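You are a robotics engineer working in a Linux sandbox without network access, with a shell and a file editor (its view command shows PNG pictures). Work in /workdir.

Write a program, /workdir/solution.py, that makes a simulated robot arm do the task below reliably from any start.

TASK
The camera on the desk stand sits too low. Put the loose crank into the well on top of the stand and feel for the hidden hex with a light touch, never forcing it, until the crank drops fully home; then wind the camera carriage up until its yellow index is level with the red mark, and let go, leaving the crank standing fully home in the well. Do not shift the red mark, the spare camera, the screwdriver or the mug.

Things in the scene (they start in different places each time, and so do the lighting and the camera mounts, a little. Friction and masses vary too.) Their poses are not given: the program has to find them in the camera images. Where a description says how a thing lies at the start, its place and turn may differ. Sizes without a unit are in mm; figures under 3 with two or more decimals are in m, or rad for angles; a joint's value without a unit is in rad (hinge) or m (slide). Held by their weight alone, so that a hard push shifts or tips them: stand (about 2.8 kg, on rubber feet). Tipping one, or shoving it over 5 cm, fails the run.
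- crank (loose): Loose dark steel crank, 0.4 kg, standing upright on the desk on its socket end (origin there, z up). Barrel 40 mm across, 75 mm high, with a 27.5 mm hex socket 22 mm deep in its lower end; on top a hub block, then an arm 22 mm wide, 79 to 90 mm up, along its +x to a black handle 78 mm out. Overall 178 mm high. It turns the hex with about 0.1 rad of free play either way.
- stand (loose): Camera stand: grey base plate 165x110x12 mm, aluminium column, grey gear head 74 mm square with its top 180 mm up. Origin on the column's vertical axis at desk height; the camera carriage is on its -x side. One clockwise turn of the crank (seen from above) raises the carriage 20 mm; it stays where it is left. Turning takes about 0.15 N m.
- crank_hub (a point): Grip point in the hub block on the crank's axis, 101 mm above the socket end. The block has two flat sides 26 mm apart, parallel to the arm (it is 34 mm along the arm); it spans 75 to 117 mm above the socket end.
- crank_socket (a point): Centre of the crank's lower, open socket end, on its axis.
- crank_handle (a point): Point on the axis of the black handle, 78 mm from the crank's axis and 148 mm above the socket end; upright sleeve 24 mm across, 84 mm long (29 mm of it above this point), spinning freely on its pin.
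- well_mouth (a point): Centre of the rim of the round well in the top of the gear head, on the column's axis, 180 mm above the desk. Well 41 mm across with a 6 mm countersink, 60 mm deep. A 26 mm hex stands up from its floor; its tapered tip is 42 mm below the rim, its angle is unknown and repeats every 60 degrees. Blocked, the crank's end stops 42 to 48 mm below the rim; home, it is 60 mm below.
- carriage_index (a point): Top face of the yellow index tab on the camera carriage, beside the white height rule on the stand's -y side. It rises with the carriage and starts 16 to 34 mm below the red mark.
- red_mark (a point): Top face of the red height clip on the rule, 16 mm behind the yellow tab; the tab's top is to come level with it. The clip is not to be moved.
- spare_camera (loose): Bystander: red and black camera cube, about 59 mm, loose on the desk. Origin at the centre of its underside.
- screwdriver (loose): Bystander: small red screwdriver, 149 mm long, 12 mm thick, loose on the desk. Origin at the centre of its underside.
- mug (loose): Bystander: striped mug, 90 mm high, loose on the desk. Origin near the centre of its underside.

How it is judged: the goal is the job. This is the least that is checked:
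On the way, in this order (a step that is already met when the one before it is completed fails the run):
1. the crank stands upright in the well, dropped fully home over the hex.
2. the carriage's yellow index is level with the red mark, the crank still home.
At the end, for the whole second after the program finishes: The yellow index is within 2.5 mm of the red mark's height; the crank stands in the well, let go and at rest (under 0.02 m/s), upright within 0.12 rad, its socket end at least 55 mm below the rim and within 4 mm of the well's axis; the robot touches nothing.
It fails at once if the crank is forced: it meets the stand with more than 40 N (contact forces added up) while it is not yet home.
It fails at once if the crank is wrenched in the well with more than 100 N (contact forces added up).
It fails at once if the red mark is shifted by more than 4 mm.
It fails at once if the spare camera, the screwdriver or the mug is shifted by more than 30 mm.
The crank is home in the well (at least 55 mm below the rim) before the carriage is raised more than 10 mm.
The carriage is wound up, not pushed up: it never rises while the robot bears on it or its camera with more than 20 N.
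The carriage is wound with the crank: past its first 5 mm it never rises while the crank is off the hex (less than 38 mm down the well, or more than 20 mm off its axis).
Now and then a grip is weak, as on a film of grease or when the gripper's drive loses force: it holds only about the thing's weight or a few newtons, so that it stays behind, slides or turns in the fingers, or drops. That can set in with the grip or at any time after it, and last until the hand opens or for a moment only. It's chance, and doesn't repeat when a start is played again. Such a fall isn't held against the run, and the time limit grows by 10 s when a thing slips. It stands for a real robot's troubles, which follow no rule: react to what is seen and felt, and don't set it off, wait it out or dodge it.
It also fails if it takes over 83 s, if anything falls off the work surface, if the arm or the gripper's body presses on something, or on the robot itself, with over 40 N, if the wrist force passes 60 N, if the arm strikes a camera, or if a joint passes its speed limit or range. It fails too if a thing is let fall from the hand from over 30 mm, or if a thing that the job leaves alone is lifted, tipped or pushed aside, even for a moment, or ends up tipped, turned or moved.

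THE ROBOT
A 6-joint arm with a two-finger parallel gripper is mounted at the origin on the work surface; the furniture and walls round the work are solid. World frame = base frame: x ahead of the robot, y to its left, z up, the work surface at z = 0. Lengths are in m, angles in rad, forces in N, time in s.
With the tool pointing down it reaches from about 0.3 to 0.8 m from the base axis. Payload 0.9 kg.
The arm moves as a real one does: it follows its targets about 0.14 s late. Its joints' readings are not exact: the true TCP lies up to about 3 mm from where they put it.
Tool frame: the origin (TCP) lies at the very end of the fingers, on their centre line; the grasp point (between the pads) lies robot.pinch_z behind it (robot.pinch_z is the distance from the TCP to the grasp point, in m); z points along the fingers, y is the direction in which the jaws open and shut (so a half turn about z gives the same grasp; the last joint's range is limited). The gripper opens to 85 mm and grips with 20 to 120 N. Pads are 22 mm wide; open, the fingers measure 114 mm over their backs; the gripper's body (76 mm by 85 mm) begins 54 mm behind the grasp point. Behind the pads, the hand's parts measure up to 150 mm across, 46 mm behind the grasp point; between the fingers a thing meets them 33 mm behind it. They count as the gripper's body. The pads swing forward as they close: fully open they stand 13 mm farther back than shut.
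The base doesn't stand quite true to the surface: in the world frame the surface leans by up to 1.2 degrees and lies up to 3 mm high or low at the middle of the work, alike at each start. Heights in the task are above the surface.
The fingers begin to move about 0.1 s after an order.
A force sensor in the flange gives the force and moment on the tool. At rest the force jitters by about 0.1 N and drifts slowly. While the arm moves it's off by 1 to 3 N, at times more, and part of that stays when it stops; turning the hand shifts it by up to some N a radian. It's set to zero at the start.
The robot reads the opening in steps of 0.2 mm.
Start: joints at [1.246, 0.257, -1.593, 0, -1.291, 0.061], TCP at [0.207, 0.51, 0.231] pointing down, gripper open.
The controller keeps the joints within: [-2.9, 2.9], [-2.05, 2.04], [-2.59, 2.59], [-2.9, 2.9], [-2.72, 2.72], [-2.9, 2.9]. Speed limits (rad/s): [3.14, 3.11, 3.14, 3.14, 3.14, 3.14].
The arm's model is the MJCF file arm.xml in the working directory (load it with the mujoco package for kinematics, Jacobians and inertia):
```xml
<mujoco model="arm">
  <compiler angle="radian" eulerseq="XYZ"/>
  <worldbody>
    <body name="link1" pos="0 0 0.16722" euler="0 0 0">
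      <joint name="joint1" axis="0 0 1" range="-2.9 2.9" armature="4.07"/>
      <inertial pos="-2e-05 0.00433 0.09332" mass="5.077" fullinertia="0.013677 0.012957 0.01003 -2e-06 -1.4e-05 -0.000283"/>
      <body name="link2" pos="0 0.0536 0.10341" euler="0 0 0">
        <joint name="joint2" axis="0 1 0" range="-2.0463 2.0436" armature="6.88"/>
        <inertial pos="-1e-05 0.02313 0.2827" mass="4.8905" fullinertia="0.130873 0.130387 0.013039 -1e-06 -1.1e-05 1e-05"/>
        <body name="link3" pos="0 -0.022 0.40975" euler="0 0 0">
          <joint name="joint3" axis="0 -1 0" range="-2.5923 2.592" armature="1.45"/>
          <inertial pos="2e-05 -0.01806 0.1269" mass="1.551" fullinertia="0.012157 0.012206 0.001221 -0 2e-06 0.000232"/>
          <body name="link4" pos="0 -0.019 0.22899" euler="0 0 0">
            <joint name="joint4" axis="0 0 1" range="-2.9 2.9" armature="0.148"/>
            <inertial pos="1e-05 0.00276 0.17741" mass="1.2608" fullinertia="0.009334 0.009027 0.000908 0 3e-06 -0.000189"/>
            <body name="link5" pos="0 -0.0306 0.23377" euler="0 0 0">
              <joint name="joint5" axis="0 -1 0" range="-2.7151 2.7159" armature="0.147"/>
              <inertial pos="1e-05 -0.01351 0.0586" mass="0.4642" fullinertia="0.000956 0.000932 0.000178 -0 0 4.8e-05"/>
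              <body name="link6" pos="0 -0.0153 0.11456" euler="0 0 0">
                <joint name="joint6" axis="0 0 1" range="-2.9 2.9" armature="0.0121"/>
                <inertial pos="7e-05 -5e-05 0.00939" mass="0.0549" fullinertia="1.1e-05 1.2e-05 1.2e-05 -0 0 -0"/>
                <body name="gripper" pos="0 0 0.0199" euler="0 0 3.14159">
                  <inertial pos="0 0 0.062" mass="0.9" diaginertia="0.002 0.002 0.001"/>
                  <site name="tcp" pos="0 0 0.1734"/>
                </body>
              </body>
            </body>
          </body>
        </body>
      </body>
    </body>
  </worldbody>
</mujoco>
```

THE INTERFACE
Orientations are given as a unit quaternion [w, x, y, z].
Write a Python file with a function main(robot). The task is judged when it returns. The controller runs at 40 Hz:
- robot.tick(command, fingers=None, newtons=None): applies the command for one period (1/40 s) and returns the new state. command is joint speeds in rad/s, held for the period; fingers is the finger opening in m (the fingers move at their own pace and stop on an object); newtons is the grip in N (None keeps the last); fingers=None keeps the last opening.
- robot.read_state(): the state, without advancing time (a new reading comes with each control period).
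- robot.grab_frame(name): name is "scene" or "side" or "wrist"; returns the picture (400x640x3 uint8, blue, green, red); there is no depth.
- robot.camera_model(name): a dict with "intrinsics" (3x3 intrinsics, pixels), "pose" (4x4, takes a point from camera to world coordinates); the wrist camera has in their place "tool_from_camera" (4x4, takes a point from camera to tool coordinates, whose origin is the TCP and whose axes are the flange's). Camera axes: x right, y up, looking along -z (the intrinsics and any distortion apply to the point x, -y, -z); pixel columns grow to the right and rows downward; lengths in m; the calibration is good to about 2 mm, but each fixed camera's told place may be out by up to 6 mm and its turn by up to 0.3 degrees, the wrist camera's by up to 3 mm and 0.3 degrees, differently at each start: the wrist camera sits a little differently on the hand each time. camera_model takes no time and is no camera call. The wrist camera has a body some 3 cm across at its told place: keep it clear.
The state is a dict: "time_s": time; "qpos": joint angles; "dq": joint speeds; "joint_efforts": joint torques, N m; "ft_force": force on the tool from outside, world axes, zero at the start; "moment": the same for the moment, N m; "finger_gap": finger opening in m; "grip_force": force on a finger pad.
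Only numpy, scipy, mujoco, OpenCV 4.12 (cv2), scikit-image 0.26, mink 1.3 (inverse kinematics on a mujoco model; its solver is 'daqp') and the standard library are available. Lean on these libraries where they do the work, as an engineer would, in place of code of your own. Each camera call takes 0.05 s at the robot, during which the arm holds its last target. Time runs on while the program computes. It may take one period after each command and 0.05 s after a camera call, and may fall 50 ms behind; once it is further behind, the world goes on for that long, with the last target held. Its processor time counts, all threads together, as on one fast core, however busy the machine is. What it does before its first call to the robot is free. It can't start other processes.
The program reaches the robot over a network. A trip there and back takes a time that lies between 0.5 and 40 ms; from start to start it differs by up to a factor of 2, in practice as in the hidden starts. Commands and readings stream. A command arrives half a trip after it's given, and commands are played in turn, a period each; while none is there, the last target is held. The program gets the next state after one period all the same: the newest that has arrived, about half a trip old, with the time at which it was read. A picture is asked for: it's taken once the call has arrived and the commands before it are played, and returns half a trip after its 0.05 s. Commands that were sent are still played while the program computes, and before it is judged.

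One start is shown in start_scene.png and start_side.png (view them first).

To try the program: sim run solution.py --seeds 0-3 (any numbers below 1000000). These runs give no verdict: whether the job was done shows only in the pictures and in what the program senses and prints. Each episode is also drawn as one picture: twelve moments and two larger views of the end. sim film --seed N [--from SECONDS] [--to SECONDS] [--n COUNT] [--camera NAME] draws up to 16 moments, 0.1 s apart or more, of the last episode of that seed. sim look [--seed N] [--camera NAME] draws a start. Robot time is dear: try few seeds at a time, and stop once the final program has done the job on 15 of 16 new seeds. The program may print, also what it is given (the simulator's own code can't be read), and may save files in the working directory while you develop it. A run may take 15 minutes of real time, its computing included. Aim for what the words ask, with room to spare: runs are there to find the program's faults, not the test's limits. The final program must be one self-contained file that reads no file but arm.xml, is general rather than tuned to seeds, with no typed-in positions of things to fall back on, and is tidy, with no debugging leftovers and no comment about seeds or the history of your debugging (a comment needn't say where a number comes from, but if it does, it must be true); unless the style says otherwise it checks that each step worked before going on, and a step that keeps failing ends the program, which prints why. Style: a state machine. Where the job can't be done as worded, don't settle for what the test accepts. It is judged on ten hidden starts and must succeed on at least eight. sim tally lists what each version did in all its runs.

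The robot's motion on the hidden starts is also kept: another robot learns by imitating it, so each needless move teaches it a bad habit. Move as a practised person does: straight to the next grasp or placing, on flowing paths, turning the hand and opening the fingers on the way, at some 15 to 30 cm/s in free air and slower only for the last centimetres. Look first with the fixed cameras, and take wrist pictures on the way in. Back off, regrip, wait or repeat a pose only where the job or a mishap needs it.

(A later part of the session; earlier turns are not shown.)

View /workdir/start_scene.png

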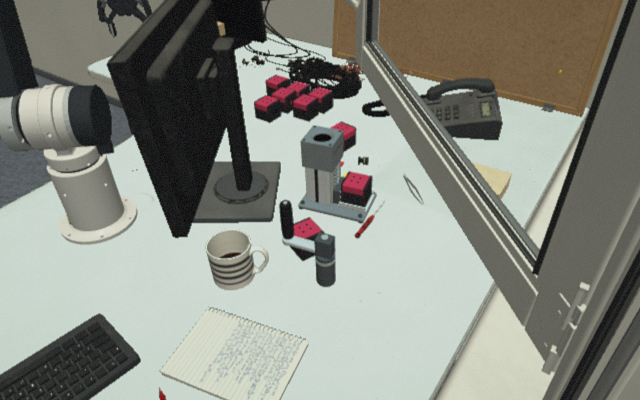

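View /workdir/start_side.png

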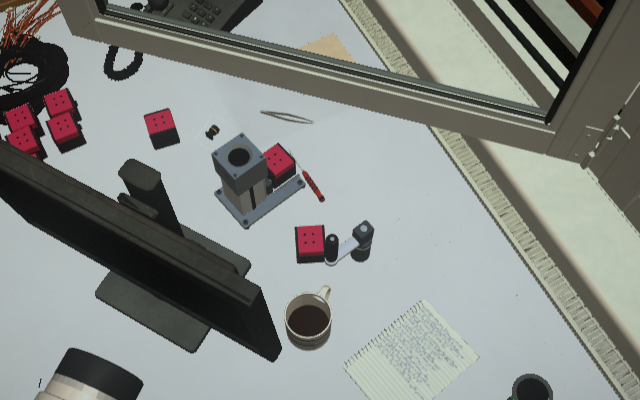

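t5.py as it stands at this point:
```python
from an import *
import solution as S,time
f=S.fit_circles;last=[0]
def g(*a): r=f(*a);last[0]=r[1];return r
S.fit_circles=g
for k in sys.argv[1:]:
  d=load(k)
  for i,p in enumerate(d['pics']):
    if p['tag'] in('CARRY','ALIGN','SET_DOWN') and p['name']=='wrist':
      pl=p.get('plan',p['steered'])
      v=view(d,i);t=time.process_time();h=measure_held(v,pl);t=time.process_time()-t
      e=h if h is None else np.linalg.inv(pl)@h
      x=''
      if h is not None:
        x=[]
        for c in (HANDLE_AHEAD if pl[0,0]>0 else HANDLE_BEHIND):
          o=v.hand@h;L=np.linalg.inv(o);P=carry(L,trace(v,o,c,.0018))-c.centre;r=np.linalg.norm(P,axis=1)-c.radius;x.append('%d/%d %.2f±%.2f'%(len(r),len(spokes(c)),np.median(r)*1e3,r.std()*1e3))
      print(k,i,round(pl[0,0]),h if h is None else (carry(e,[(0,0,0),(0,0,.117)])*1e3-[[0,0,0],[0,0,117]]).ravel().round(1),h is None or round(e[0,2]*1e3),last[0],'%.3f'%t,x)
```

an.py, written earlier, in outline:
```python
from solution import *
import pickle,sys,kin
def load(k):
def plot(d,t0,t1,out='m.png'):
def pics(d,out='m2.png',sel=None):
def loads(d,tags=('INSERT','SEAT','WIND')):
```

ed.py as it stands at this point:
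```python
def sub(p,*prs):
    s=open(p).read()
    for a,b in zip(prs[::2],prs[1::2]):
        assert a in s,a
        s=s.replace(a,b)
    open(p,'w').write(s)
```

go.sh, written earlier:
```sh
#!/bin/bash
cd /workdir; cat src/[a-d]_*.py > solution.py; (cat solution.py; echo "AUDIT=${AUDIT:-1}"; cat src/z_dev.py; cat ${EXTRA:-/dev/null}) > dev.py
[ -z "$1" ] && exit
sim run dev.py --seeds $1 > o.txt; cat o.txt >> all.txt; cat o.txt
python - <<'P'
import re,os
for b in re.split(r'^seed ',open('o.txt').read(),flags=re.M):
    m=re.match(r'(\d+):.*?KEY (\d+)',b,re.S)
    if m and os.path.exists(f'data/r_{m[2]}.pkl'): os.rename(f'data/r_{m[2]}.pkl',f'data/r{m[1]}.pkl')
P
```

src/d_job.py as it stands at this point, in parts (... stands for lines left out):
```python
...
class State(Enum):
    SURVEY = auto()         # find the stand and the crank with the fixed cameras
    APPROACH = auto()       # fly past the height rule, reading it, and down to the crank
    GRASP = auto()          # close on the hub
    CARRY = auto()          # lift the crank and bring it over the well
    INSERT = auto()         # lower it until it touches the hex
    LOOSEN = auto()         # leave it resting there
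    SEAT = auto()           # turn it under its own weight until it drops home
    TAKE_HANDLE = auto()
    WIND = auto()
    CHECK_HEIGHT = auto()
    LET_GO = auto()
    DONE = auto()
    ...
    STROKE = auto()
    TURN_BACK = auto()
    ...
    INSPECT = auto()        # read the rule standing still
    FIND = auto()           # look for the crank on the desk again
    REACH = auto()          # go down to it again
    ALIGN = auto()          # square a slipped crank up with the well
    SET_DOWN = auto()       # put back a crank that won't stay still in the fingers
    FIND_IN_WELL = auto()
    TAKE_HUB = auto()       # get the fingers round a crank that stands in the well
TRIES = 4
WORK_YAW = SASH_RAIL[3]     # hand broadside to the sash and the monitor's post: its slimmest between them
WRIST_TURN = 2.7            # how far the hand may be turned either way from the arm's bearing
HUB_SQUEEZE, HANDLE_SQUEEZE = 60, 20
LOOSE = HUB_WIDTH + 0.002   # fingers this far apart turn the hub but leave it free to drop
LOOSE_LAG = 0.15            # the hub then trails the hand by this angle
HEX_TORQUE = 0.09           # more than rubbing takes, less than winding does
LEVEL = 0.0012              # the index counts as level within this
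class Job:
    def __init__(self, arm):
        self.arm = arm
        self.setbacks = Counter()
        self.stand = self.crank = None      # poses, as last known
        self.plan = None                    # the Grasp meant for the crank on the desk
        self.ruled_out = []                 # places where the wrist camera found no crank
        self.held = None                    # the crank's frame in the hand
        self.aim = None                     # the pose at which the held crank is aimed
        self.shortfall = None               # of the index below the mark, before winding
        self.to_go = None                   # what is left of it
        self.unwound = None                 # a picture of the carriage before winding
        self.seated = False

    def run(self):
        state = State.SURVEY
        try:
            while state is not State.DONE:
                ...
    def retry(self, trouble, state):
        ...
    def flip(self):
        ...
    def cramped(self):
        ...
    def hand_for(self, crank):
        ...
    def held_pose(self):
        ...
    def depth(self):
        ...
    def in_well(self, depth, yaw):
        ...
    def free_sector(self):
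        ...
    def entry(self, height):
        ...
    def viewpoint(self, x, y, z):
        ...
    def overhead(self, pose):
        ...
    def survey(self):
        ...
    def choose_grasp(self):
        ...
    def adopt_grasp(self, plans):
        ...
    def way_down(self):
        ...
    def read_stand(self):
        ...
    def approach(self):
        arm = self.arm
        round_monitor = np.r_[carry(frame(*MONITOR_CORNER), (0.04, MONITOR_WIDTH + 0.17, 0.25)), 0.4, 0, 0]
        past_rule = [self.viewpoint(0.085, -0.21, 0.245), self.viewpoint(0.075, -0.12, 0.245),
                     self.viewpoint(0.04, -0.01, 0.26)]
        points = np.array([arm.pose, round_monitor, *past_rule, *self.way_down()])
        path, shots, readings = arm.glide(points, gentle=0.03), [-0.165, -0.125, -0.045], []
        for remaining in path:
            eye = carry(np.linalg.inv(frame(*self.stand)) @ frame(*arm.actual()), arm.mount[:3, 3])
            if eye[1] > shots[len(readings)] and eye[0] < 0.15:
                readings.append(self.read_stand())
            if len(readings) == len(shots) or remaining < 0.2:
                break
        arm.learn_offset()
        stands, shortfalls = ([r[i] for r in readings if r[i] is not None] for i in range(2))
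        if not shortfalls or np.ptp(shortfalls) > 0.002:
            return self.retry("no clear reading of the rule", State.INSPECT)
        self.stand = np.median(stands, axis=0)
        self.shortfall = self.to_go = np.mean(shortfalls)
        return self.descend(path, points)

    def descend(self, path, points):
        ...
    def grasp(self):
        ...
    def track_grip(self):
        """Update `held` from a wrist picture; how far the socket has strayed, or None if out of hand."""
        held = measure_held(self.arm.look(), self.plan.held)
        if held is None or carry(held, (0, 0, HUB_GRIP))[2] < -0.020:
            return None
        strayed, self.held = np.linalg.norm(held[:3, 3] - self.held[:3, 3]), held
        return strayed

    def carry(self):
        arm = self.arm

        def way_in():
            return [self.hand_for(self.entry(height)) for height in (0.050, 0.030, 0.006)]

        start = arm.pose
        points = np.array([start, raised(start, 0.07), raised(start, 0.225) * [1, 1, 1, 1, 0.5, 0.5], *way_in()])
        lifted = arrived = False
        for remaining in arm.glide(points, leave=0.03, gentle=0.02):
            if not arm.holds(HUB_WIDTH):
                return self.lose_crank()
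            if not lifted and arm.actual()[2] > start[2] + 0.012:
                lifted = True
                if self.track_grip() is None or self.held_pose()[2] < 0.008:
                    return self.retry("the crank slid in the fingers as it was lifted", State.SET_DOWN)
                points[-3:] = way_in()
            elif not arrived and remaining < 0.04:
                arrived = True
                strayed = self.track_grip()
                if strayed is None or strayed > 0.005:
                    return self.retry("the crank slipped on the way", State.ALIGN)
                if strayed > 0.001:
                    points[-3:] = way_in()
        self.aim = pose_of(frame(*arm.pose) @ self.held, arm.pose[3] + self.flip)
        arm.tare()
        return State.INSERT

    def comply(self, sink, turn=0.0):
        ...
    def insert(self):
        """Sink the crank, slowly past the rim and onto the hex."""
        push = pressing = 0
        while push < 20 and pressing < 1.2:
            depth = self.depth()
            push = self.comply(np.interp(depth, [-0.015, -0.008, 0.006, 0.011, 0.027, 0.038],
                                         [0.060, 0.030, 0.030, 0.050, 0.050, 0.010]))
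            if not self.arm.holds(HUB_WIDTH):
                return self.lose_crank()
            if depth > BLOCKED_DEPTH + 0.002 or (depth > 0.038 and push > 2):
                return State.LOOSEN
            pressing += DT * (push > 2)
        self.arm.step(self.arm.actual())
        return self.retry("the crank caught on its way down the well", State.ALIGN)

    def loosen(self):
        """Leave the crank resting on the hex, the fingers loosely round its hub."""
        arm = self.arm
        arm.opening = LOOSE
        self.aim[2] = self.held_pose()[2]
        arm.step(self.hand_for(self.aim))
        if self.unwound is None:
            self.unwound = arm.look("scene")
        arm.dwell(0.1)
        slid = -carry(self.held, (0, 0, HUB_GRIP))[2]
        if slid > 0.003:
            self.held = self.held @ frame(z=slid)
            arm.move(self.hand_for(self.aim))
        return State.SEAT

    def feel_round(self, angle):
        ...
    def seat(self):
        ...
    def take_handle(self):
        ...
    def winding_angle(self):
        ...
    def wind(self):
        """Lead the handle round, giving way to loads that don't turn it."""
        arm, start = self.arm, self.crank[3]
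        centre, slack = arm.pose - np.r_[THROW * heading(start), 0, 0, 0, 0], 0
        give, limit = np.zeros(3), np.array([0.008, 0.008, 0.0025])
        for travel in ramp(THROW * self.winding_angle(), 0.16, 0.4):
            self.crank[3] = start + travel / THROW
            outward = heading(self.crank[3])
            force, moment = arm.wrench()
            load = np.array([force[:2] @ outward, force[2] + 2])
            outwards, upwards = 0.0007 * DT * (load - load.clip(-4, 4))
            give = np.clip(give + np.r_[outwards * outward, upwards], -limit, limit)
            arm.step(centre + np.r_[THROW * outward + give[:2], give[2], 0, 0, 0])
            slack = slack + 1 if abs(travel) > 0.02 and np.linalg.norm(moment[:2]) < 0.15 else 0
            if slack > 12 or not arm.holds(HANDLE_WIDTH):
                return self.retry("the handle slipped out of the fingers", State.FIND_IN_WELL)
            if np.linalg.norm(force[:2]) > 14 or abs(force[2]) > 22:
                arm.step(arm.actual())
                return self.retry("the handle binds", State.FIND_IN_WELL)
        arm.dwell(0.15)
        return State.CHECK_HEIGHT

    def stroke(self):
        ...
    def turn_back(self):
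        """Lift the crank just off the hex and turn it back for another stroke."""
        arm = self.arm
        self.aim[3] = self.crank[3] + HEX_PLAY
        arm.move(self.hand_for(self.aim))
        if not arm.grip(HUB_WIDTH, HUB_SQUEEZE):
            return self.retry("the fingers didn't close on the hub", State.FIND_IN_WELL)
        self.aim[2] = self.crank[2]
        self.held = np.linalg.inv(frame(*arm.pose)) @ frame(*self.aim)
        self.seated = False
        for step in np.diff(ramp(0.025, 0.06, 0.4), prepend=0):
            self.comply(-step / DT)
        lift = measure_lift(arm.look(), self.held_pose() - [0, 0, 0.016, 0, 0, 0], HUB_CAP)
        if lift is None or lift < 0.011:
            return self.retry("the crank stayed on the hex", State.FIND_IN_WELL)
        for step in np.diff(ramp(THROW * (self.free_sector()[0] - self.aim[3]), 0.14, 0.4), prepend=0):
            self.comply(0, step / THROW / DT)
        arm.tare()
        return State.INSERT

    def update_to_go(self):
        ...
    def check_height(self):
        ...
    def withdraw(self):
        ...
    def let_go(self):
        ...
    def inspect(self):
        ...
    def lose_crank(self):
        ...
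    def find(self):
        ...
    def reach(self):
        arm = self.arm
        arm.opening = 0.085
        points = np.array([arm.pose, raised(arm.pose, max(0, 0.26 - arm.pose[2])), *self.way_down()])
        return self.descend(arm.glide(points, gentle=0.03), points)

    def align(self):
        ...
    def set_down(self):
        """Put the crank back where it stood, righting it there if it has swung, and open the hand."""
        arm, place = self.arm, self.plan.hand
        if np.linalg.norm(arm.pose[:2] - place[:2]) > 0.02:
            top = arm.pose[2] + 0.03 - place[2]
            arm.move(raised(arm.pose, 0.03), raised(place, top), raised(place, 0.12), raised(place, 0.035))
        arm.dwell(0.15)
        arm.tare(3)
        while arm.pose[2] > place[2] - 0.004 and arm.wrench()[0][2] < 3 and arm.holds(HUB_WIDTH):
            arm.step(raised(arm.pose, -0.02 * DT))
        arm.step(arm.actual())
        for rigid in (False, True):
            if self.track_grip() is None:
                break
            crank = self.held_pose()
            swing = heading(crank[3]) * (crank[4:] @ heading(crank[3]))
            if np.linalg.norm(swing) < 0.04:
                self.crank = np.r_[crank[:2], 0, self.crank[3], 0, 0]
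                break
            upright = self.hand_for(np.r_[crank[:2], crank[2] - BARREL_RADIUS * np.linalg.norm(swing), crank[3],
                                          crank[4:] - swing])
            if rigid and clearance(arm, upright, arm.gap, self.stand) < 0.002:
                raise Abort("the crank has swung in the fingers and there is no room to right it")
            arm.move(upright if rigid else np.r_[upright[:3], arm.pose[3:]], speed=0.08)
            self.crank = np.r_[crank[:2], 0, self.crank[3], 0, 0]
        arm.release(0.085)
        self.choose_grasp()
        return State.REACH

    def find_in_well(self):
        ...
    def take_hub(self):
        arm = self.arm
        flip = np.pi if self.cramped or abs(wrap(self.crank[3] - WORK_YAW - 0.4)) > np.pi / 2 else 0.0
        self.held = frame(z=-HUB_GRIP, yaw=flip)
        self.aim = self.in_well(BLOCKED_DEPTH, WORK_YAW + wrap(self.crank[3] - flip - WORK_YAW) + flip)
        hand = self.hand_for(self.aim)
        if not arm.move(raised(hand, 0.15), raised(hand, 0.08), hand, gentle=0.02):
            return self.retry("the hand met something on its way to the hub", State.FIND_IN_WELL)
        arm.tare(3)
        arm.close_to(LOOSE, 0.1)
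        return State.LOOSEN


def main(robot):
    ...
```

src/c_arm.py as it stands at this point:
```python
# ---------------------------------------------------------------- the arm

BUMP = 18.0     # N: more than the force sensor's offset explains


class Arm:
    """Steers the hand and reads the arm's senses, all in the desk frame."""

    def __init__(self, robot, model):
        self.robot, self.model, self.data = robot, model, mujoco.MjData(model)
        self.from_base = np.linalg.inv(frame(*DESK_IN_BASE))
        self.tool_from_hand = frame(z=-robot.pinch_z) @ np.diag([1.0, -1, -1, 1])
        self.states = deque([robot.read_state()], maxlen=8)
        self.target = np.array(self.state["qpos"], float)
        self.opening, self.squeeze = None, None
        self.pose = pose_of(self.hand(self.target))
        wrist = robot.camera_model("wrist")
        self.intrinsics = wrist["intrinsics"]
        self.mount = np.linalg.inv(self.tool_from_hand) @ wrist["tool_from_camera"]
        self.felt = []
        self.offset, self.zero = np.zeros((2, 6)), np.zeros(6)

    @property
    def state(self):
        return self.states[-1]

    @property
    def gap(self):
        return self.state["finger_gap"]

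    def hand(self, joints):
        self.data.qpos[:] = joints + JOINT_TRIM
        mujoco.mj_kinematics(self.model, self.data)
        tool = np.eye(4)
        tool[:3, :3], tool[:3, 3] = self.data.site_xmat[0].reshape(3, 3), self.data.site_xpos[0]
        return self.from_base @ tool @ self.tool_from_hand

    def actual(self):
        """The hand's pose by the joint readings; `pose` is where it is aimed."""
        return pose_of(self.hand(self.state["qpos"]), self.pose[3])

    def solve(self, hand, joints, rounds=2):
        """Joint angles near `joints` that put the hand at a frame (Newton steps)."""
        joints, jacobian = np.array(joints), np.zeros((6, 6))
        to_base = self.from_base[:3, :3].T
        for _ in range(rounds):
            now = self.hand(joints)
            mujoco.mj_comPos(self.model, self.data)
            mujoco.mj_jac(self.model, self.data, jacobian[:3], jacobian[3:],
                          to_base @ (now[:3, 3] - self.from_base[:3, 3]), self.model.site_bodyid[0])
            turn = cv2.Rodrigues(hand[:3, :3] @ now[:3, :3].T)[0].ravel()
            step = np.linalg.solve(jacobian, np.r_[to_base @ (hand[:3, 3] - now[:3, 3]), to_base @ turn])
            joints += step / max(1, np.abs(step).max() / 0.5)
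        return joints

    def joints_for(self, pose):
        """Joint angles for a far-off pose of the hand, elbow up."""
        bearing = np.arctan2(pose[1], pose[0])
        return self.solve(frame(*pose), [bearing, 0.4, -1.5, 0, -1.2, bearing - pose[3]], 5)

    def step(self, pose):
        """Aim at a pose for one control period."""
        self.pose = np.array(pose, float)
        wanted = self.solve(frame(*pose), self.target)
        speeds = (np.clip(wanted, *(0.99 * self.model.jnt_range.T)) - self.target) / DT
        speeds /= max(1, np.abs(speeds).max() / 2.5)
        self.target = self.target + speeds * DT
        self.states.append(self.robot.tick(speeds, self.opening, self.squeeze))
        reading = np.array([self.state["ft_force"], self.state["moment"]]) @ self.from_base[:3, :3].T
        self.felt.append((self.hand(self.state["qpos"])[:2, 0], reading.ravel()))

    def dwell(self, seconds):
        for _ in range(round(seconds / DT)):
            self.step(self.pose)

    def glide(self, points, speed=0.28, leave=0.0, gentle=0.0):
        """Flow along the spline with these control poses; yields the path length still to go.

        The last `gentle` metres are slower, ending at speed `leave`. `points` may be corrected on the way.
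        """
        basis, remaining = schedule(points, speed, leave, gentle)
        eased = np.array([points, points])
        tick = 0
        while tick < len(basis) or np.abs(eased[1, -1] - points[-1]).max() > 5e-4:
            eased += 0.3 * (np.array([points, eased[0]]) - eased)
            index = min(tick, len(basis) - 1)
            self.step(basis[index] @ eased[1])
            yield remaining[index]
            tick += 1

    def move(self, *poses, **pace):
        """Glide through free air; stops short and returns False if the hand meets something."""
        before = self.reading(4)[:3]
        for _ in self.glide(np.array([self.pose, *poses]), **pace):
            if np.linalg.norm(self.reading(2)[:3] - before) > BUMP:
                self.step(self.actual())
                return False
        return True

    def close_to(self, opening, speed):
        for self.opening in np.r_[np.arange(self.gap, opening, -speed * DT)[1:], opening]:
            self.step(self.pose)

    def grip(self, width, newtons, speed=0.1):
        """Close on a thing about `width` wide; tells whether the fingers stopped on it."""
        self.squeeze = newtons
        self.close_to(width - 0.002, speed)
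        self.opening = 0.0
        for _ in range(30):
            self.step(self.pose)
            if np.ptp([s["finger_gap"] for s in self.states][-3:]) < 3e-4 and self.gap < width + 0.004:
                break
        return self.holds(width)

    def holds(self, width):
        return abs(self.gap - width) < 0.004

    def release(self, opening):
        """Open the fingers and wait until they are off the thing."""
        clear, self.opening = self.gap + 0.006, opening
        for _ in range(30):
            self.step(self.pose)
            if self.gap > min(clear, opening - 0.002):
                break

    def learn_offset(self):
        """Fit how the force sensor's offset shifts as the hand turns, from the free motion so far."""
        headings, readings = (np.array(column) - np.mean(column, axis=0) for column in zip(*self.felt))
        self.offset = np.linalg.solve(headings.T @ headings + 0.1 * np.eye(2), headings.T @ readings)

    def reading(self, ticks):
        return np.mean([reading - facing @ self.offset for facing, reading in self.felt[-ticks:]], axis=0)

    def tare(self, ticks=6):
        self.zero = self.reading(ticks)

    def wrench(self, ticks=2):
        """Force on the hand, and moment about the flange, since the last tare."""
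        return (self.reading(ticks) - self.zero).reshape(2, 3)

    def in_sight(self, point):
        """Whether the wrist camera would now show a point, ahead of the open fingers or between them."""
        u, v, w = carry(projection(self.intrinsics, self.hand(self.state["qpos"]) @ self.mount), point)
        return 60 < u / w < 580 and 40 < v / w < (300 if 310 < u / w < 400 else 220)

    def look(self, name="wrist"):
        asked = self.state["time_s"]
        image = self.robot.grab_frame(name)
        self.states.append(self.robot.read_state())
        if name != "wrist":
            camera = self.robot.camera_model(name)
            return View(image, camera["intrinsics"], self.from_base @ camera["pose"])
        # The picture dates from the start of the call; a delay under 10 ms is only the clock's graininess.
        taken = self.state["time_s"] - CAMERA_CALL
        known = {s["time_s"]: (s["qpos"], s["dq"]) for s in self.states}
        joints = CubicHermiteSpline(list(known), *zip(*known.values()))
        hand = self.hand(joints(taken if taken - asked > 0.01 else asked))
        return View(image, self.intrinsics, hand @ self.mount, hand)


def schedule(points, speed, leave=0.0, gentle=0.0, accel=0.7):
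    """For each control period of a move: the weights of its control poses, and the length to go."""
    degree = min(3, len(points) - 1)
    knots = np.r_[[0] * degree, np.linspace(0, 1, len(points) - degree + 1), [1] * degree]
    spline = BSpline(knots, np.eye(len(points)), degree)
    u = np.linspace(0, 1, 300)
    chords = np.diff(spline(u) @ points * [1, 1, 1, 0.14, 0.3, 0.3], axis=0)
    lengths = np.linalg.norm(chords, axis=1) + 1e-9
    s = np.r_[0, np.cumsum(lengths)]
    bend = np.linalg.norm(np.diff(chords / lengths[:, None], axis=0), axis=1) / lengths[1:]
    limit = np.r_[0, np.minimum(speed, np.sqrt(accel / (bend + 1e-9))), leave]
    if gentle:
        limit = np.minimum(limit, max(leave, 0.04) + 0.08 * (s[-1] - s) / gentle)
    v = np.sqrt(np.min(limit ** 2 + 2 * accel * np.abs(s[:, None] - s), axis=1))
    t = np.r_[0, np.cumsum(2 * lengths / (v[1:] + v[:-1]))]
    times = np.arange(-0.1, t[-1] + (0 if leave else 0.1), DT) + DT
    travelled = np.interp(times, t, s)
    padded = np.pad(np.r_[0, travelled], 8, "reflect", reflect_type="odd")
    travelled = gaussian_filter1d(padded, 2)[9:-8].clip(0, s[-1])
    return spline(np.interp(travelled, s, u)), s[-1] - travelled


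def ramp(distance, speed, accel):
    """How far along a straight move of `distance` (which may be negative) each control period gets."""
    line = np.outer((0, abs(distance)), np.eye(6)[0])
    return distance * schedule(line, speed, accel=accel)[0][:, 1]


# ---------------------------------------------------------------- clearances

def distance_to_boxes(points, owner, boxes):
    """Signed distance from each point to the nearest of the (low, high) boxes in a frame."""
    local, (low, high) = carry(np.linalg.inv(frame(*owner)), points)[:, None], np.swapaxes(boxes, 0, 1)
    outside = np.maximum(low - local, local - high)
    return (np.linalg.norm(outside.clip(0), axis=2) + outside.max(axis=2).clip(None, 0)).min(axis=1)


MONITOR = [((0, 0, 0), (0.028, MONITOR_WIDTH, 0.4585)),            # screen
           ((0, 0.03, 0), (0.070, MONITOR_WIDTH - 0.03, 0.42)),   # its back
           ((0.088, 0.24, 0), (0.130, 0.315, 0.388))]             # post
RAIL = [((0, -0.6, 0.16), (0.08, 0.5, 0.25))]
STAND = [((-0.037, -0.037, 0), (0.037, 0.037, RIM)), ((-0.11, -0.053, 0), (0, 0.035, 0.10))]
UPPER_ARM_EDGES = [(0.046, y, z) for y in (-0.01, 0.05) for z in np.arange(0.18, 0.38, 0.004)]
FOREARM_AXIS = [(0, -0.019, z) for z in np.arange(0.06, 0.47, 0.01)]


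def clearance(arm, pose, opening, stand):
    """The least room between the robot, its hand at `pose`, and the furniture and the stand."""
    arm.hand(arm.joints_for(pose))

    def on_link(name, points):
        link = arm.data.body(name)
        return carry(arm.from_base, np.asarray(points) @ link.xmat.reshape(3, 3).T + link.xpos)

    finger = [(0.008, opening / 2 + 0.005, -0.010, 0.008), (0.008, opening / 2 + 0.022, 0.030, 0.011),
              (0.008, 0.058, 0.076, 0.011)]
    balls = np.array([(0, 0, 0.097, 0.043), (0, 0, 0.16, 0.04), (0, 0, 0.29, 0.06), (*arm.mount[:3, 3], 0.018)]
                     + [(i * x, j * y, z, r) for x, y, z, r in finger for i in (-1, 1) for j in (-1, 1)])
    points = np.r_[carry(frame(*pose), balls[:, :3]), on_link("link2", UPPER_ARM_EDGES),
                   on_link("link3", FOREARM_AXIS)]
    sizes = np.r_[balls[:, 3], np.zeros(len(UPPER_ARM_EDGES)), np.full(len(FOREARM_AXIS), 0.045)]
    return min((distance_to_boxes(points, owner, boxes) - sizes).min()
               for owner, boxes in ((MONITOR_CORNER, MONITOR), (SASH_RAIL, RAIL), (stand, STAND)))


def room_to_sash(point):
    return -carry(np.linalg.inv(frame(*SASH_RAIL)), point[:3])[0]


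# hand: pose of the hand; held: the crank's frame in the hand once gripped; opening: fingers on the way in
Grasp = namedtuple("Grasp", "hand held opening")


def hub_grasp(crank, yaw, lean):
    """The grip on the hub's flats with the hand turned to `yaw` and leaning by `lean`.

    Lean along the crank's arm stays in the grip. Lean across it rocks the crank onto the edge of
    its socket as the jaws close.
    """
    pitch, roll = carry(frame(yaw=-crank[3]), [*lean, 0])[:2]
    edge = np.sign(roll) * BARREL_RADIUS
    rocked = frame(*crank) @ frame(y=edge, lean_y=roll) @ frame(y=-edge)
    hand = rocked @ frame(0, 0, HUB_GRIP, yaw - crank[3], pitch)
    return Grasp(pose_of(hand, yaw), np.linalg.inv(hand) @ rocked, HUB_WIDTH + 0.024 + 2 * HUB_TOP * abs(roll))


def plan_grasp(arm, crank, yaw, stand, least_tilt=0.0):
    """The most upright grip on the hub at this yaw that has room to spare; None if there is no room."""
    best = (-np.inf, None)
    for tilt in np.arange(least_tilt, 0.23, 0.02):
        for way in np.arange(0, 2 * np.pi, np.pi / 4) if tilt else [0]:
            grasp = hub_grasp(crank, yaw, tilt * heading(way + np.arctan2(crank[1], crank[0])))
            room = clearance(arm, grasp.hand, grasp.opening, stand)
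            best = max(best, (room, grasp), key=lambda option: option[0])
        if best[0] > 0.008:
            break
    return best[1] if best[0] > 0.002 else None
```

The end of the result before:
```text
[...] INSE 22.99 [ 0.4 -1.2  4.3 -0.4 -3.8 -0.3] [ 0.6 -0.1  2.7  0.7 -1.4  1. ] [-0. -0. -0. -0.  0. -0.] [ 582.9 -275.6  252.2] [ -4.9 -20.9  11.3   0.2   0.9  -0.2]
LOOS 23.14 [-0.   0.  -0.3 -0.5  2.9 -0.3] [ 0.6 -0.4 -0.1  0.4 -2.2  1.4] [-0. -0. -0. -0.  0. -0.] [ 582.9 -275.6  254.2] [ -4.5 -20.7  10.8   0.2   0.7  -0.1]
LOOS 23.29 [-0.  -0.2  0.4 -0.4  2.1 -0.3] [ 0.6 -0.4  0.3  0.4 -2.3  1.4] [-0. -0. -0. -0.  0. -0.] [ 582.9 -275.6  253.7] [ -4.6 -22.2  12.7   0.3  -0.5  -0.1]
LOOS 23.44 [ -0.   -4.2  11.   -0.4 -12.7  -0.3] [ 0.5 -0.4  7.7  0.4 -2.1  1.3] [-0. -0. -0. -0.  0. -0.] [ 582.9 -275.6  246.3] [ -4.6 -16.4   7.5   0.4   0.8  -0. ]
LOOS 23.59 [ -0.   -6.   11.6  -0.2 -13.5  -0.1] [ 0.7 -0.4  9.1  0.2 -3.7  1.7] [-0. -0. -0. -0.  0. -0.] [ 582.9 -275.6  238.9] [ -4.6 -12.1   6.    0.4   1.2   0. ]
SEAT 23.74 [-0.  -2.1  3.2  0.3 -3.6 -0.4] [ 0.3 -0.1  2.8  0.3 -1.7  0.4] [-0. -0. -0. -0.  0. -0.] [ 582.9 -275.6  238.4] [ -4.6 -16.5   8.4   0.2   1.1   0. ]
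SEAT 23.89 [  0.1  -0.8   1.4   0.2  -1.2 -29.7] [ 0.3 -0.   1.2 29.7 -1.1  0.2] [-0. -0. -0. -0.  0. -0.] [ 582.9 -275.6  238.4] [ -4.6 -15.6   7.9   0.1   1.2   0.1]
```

```bash
cd /workdir && python t5.py 2 12 | cut -c1-90; grep -iv "^    " all.txt | grep -v "peaks\|printed\|drawn" | head -40; python - <<'E'
from an import *
for k in (2,12):
    d=load(k);p=[p for p in d['pics'] if p['tag']=='CARRY'][0];print(pose_of(p['plan'])*1e3,[l['pose'] for l in d['log'] if l['tag']=='GRASP'][0]*1e3)
E
python an.py 12 6.3 13.5 APPROACH CARRY
```

View /workdir/m.png

```text
2 8 -1 [-0.5  0.1 -0.2 -0.5  0.1 -0.2] -1 [1.   0.95 1.  ] 0.052 ['24/24 -0.09±0.10', '20/
2 9 -1 [-0.2 -0.  -0.1 -0.7 -0.  -0.1] -4 [1.  1.  0.2] 0.046 ['24/24 -0.01±0.11', '20/20 
12 8 1 [ 1.1 -0.2 -1.3  4.7 -0.2 -1.3] 31 [1.   0.83 0.04] 0.054 ['24/24 -0.05±0.10', '6/6
12 9 1 [ 1.1 -0.1 -1.1  4.8 -0.1 -1.2] 32 [1.   1.   0.04] 0.049 ['24/24 -0.01±0.09', '6/6
seed 3: ran (32.39 s, 0.11 s of it while the program computed)
1 run
seed 4: ran (22.47 s, 0.06 s of it while the program computed)
seed 5: ran (22.79 s, 0.08 s of it while the program computed)
seed 6: ran (23.34 s, 0.08 s of it while the program computed)
seed 7: ran (11.02 s, 0.07 s of it while the program computed)
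4 run
seed 0: ran (22.58 s, 0.07 s of it while the program computed)
seed 2: ran (22.87 s, 0.06 s of it while the program computed)
seed 11: ran (9.68 s, 0.1 s of it while the program computed)
seed 12: ran (10.61 s, 0.2 s of it while the program computed)
4 run
seed 7: ran (30.95 s, 0.12 s of it while the program computed)
1 run
seed 2: ran (15.67 s, 0.07 s of it while the program computed)
seed 12: ran (24.71 s, 0.15 s of it while the program computed)
2 run
seed 2: ran (31.72 s, 0.06 s of it while the program computed)
1 run
[    0.       0.    -101.   -3141.59     0.       0.  ] [  438.24  -343.71   100.94 -2978.01     0.       0.  ]
[   1.34    0.   -100.99    0.    -13.25    0.  ] [ 520.47 -454.71  102.95  948.5  -105.58   91.93]
cpu [0.027, 0.031, 0.031, 0.039, 0.043, 0.043, 0.051, 0.167] 0.0
```

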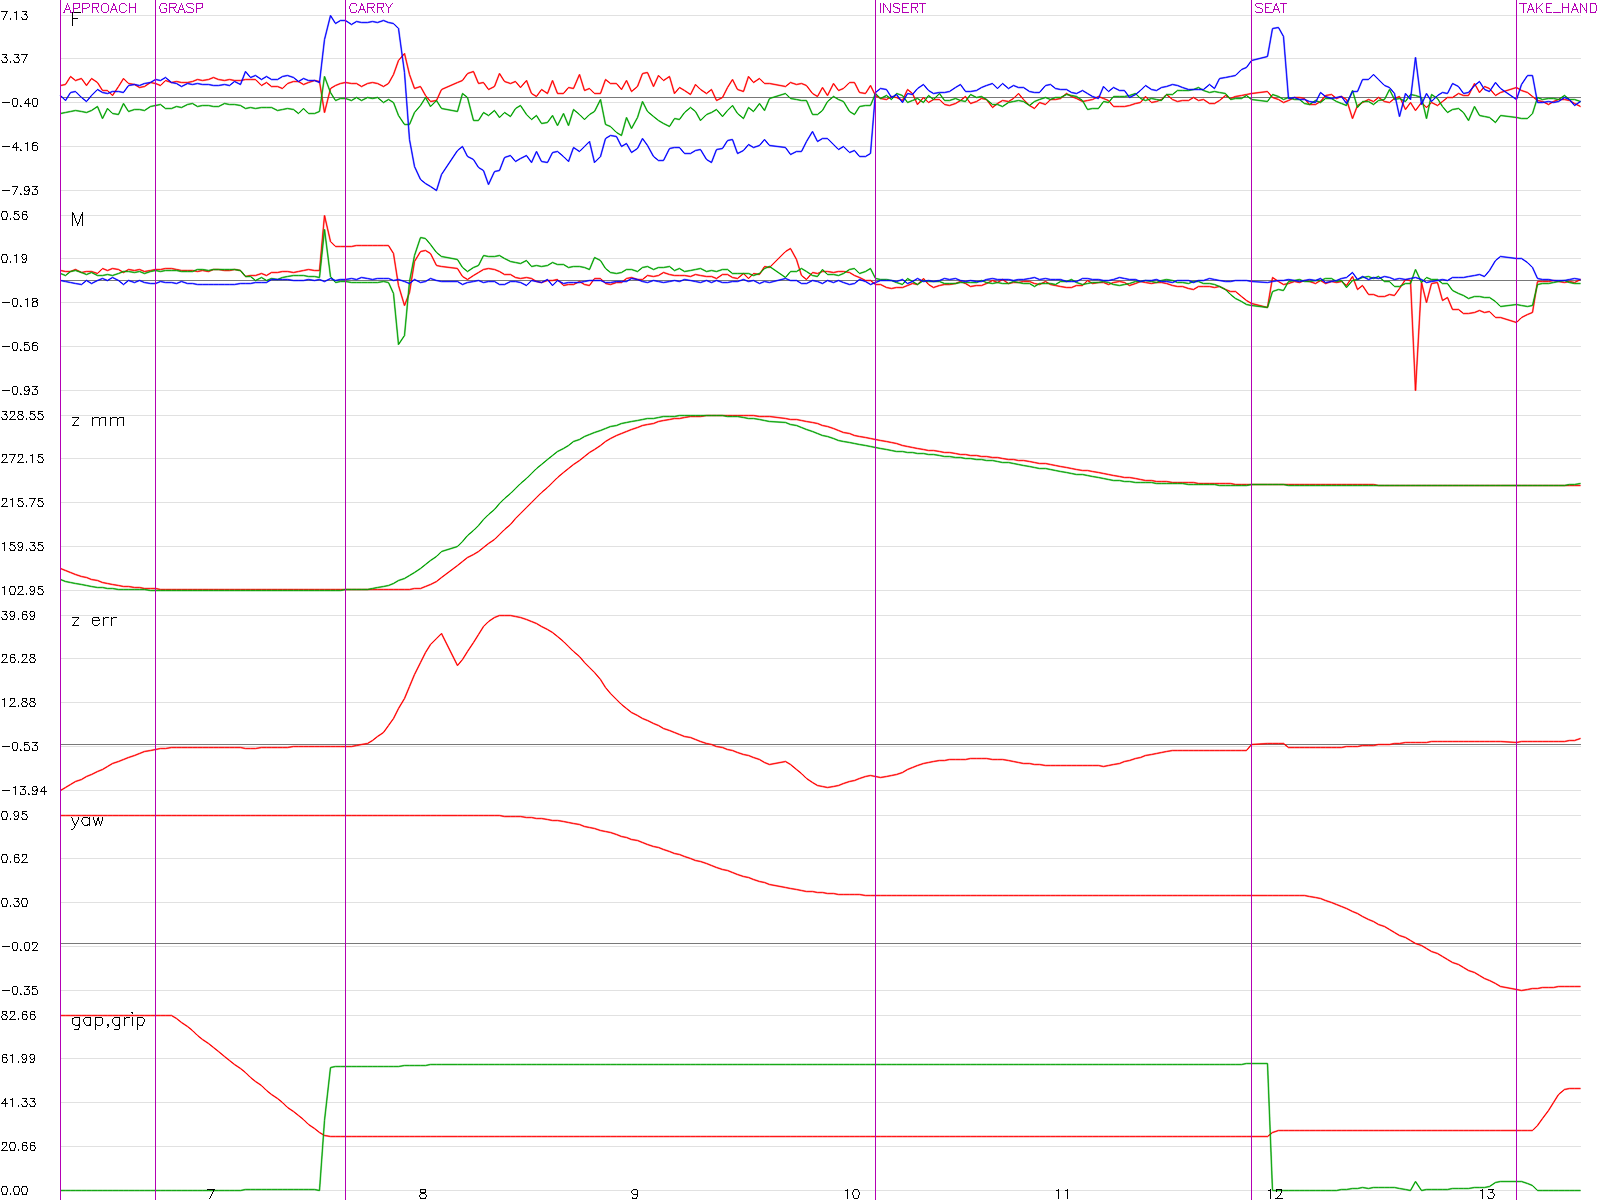

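```bash
cd /workdir && python - <<'E'
from an import *
d=load(2);L=d['log']
tg=d['pics'][0]['s']['qpos']+np.cumsum([l['c'] for l in L],axis=0)*DT
np.set_printoptions(precision=1)
t0=[t for l,t in zip(L,tg) if l['t']>19.5][0]
for l,t in list(zip(L,tg))[::10]:
    if 13.5<l['t']<23: print(l['tag'][:4],'%.2f'%l['t'],(t-t0)*1e3,(l['s']['qpos']-t0)*1e3,l['pose'][4:]*1e3)
E
```

```text
SEAT 13.69 [   -4.     15.    -33.4     5.7    46.5 -4790.8] [   -4.5    14.4   -34.7     5.9    48.3 -4705.7] [1.2 0.1]
SEAT 13.94 [   -4.     15.    -33.4     5.6    46.5 -4797.3] [   -4.5    14.4   -34.6     5.9    47.7 -4796.6] [1.2 0.2]
SEAT 14.19 [   -4.4    14.6   -33.8     6.3    46.9 -4634. ] [   -4.5    14.3   -33.4     5.8    47.  -4731.3] [ 0.7 -0.3]
SEAT 14.44 [   -4.9    14.1   -34.6     7.     47.6 -4426.3] [   -4.5    14.4   -33.4     5.9    47.  -4537.3] [-0.1 -0.7]
STRO 14.74 [   -4.8    14.2   -34.4     6.9    47.5 -4470.7] [   -4.5    14.4   -33.4     5.9    47.  -4505.1] [ 0.1 -0.6]
STRO 14.99 [   -5.4    13.1   -35.9     7.7    48.9 -4158.3] [   -4.5    14.3   -33.4     5.8    47.  -4346. ] [-1.2 -1. ]
STRO 15.24 [   -5.8    11.2   -38.6     8.3    51.5 -3711.5] [   -4.5    14.3   -33.4     5.8    46.9 -3948.6] [-3.1 -0.8]
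STRO 15.49 [   -5.6     9.1   -41.6     8.     54.3 -3262.5] [   -4.5    13.8   -34.1     5.8    47.7 -3502.1] [-4.7  0.2]
STRO 15.74 [   -4.9     7.3   -44.2     6.9    56.8 -2812.8] [   -4.5    11.8   -37.1     5.8    50.3 -3052.8] [-5.8  1.8]
STRO 15.99 [   -3.7     6.2   -46.      5.2    58.4 -2362.5] [   -4.5    10.2   -39.3     5.8    52.3 -2602.8] [-6.   3.7]
STRO 16.24 [   -2.4     5.9   -46.6     3.2    58.8 -1912. ] [   -3.7     9.4   -40.6     5.2    53.3 -2152.4] [-5.4  5.5]
STRO 16.49 [   -1.2     6.6   -45.9     1.3    58.  -1461.6] [   -2.4     9.4   -40.8     3.3    53.3 -1701.8] [-4.1  6.8]
STRO 16.74 [   -0.2     8.    -43.9    -0.     56.1 -1011.7] [   -1.3     9.4   -40.8     2.     53.3 -1251.6] [-2.3  7.5]
STRO 16.99 [   0.1   10.   -41.2   -0.6   53.5 -562.4] [  -0.6    9.4  -40.8    1.2   53.3 -801.9] [-0.4  7.3]
STRO 17.24 [  -0.1   12.   -38.2   -0.3   50.7 -115.2] [  -0.3    9.5  -40.6    1.2   53.  -353.1] [1.2 6.3]
STRO 17.49 [ -0.5  13.4 -36.2   0.5  48.9 201.9] [ -0.4  11.  -38.3   1.2  50.9  55.8] [2.1 5.2]
STRO 17.74 [ -0.6  13.5 -36.    0.6  48.6 251.4] [ -0.3  11.8 -37.2   1.2  50.  232.7] [2.1 5.1]
TURN 17.99 [ -0.6  13.5 -36.    0.6  48.7 248.3] [ -0.3  12.7 -36.    1.1  48.9 250.3] [2.1 5.1]
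TURN 18.24 [ -0.4  12.9 -36.9   0.2  49.4 102.8] [ -0.4  12.8 -35.1   1.2  48.7 199.2] [1.8 5.6]
TURN 18.49 [ -0.2  12.5 -37.4  -0.   50.    2.4] [ -0.4  12.8 -34.9   1.2  48.7  37.1] [1.6 6. ]
TURN 18.74 [ -0.2  12.2 -36.7  -0.   49.    2. ] [ -0.3  12.7 -34.6  -0.1  48.6   4. ] [1.6 6. ]
TURN 18.99 [ -0.2   5.8 -20.5  -0.   26.2   1.9] [ -0.3  12.9 -31.7  -0.   42.4   2.3] [1.6 6. ]
TURN 19.24 [-0.   0.4 -1.2  0.   1.6  2. ] [-0.3  4.4 -9.4 -0.  12.   2.1] [1.6 6. ]
TURN 19.54 [ 0.  -0.  -0.  -0.   0.  -2.3] [-0.4 -0.1  0.1 -0.  -0.1  1.8] [1.6 6. ]
TURN 19.79 [   0.2   -0.7   -1.1   -0.3    1.  -164.5] [  0.1  -0.2   0.3  -0.   -0.2 -54.6] [1.1 6.5]
TURN 20.04 [   0.4   -2.7   -3.9   -0.5    3.6 -580.8] [   0.5   -1.8    0.3   -0.    -0.2 -354.9] [-0.5  7.3]
TURN 20.29 [    0.     -4.7    -6.6     0.1     6.2 -1030. ] [   0.5   -3.9    0.3   -0.    -0.  -792.6] [-2.4  7.5]
TURN 20.54 [   -0.9    -6.2    -8.6     1.4     8.  -1479.9] [    0.5    -5.7    -1.5    -0.      1.8 -1241.7] [-4.2  6.8]
TURN 20.79 [   -2.1    -6.9    -9.4     3.3     8.8 -1930.2] [    0.5    -6.9    -3.     -0.1     3.1 -1691.8] [-5.5  5.4]
TURN 21.04 [   -3.4    -6.6    -8.8     5.2     8.3 -2380.6] [    0.5    -7.2    -3.3    -0.      3.2 -2142.2] [-6.   3.6]
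TURN 21.29 [   -4.6    -5.6    -7.2     6.9     6.8 -2830.8] [    0.5    -7.1    -3.3     0.9     3.3 -2592.5] [-5.7  1.7]
TURN 21.54 [   -5.5    -4.2    -5.1     8.      4.5 -3280.6] [   -0.4    -7.1    -3.3     2.1     3.2 -3042.5] [-4.7  0.1]
TURN 21.79 [   -5.8    -2.7    -2.9     8.2     1.9 -3729.7] [   -1.1    -7.2    -3.3     2.7     2.3 -3492.1] [-3.  -0.9]
TURN 22.04 [   -5.5    -0.7    -0.2     7.6    -0.6 -4176.2] [   -1.2    -7.2    -1.4     2.8    -0.  -3940.7] [-1.1 -1. ]
TURN 22.29 [   -5.2     0.4     1.2     6.8    -2.  -4481.2] [   -1.2    -7.2     0.9     2.7    -2.  -4343.7] [ 0.1 -0.6]
INSE 22.54 [   -5.5     1.1     0.2     6.7    -0.3 -4524.3] [   -1.2    -6.2     1.9     2.7    -2.5 -4509.2] [ 0.3 -0.5]
INSE 22.79 [   -5.4     4.6   -10.8     6.7    14.1 -4524.3] [   -3.6     0.6    -0.9     5.1     5.2 -4524. ] [ 0.3 -0.5]
```

```bash
cd /workdir && python - <<'E'
from ed import sub
sub('src/d_job.py','''        slid = -carry(self.held, (0, 0, HUB_GRIP))[2]
        if slid > 0.003:
            self.held = self.held @ frame(z=slid)
            arm.move(self.hand_for(self.aim))
        return State.SEAT
''','''        if carry(self.held, (0, 0, HUB_GRIP))[2] < -0.004:
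            self.square_up()
        return State.SEAT

    def square_up(self):
        """Bring the loose fingers upright onto the middle of the hub, the crank being at `aim`."""
        self.held = frame(z=-HUB_GRIP, yaw=self.flip)
        self.arm.move(self.hand_for(self.aim))
''','''        self.aim[3] = self.crank[3] + HEX_PLAY
        arm.move(self.hand_for(self.aim))
''','''        self.aim[2:4] = self.crank[2:4] + (0, HEX_PLAY)
        self.square_up()
''','''        self.aim[2] = self.crank[2]
        self.held = np.linalg.inv(frame(*arm.pose)) @ frame(*self.aim)
        self.seated = False
        for step in np.diff(ramp(0.025, 0.06, 0.4), prepend=0):
            self.comply(-step / DT)
        lift = measure_lift(arm.look(), self.held_pose() - [0, 0, 0.016, 0, 0, 0], HUB_CAP)
        if lift is None or lift < 0.011:
            return self.retry("the crank stayed on the hex", State.FIND_IN_WELL)
''','''        self.seated = False
        for step in np.diff(ramp(0.026, 0.06, 0.4), prepend=0):
            self.comply(-step / DT)
        if self.track_grip() is None or self.depth() > 0.040:
            return self.retry("the crank stayed on the hex", State.FIND_IN_WELL)
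''','''            self.comply(0, step / THROW / DT)
        arm.tare()
''','''            self.comply(0, step / THROW / DT)
''','''        held = measure_held(self.arm.look(), self.plan.held)''','''        held = measure_held(self.arm.look(), frame(z=-HUB_GRIP, yaw=self.flip))''',
'''        for remaining in arm.glide(points, leave=0.03, gentle=0.02):''','''        for remaining in arm.glide(points, leave=0.03, gentle=(0.02, 0.02)):''',
'''            if not lifted and arm.actual()[2] > start[2] + 0.012:
                lifted = True
                if self.track_grip() is None or self.held_pose()[2] < 0.008:
''','''            if not lifted and arm.actual()[2] > start[2] + 0.010:
                lifted = True
                if self.track_grip() is None or self.held_pose()[2] < 0.005:
                    arm.halt()
''','gentle=0.03','gentle=(0, 0.03)','gentle=0.02)','gentle=(0, 0.02))','self.arm.step(self.arm.actual())','self.arm.halt()','arm.step(arm.actual())','arm.halt()')
sub('src/c_arm.py','''    def dwell(self''','''    def halt(self):
        """Stop where the hand is, short of where it was aimed."""
        self.step(self.actual())

    def dwell(self''','self.step(self.actual())\n                return False','self.halt()\n                return False',
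'gentle=0.0','gentle=(0, 0)','''        The last `gentle` metres are slower, ending at speed `leave`. `points` may be corrected on the way.
''','''        `gentle` gives the lengths at the start and the end that are slower; the last speed is `leave`.
        `points` may be corrected on the way.
''','''    if gentle:
        limit = np.minimum(limit, max(leave, 0.04) + 0.08 * (s[-1] - s) / gentle)
''','''    for length, along in zip(gentle, (s, s[-1] - s)):
        if length:
            limit = np.minimum(limit, 0.04 + 0.08 * along / length)
''')
E
cat > inj.py <<'E'

_tick=_Rec.tick
def _t(s,c,f=None,n=None):
    m=s.__dict__.setdefault('m',dict(done=set(),on=None,n=Counter()))
    m['n'][s.tag]+=1
    for i,(tag,ticks,op) in enumerate(FAULTS):
        if i not in m['done'] and s.tag==tag and m['n'][tag]>=ticks and m['on'] is None and f==0.0: m['done'].add(i);m['on']=op;print('   inject',tag,op,s.r.read_state()['time_s'])
    if m['on'] is not None:
        if f>m['on']: m['on']=None
        else: f=m['on']
    return _tick(s,c,f,n)
_Rec.tick=_t
E
(cat inj.py; echo "FAULTS=[('GRASP',1,0.0262),('WIND',60,0.0246)]") > e1.py; EXTRA=e1.py AUDIT=1 ./go.sh 8
```

```text
seed 8: ran (35.28 s, 0.12 s of it while the program computed)
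  peaks (forces smoothed over 0.04 s; joint_speed as a share of its limit): {'wrist_N': 15.2, 'joint_speed': 0.35}
  printed:
    KEY 93242
      0.0 s  SURVEY
      0.1 s  APPROACH
      6.2 s  GRASP
       inject GRASP 0.0262 6.5417
      6.7 s  CARRY
             the crank slipped on the way
      8.8 s  ALIGN
             the crank won't stay still in the fingers
      8.9 s  SET_DOWN
     11.7 s  REACH
     14.1 s  GRASP
     14.6 s  CARRY
     17.2 s  INSERT
     18.9 s  LOOSEN
     19.1 s  SEAT
     20.1 s  TAKE_HANDLE
     21.7 s  WIND
       inject WIND 0.0246 23.1917
             the handle slipped out of the fingers
     24.7 s  FIND_IN_WELL
     26.2 s  TAKE_HANDLE
     28.1 s  WIND
     29.6 s  CHECK_HEIGHT
             index +0.5 mm short of the mark
     29.6 s  LET_GO
             the crank isn't seen standing home
     30.6 s  FIND_IN_WELL
    Done: the index is level with the mark and the crank stands home in the well.
    END 31.9 0.01806366326945955
    AUDIT None [ 0.4938 -0.1291  0.0014  2.5703  0.      0.    ] 0.0005632160395139252
seed 8 drawn, picture: /workdir/pics/film_42_8.png
1 run
```

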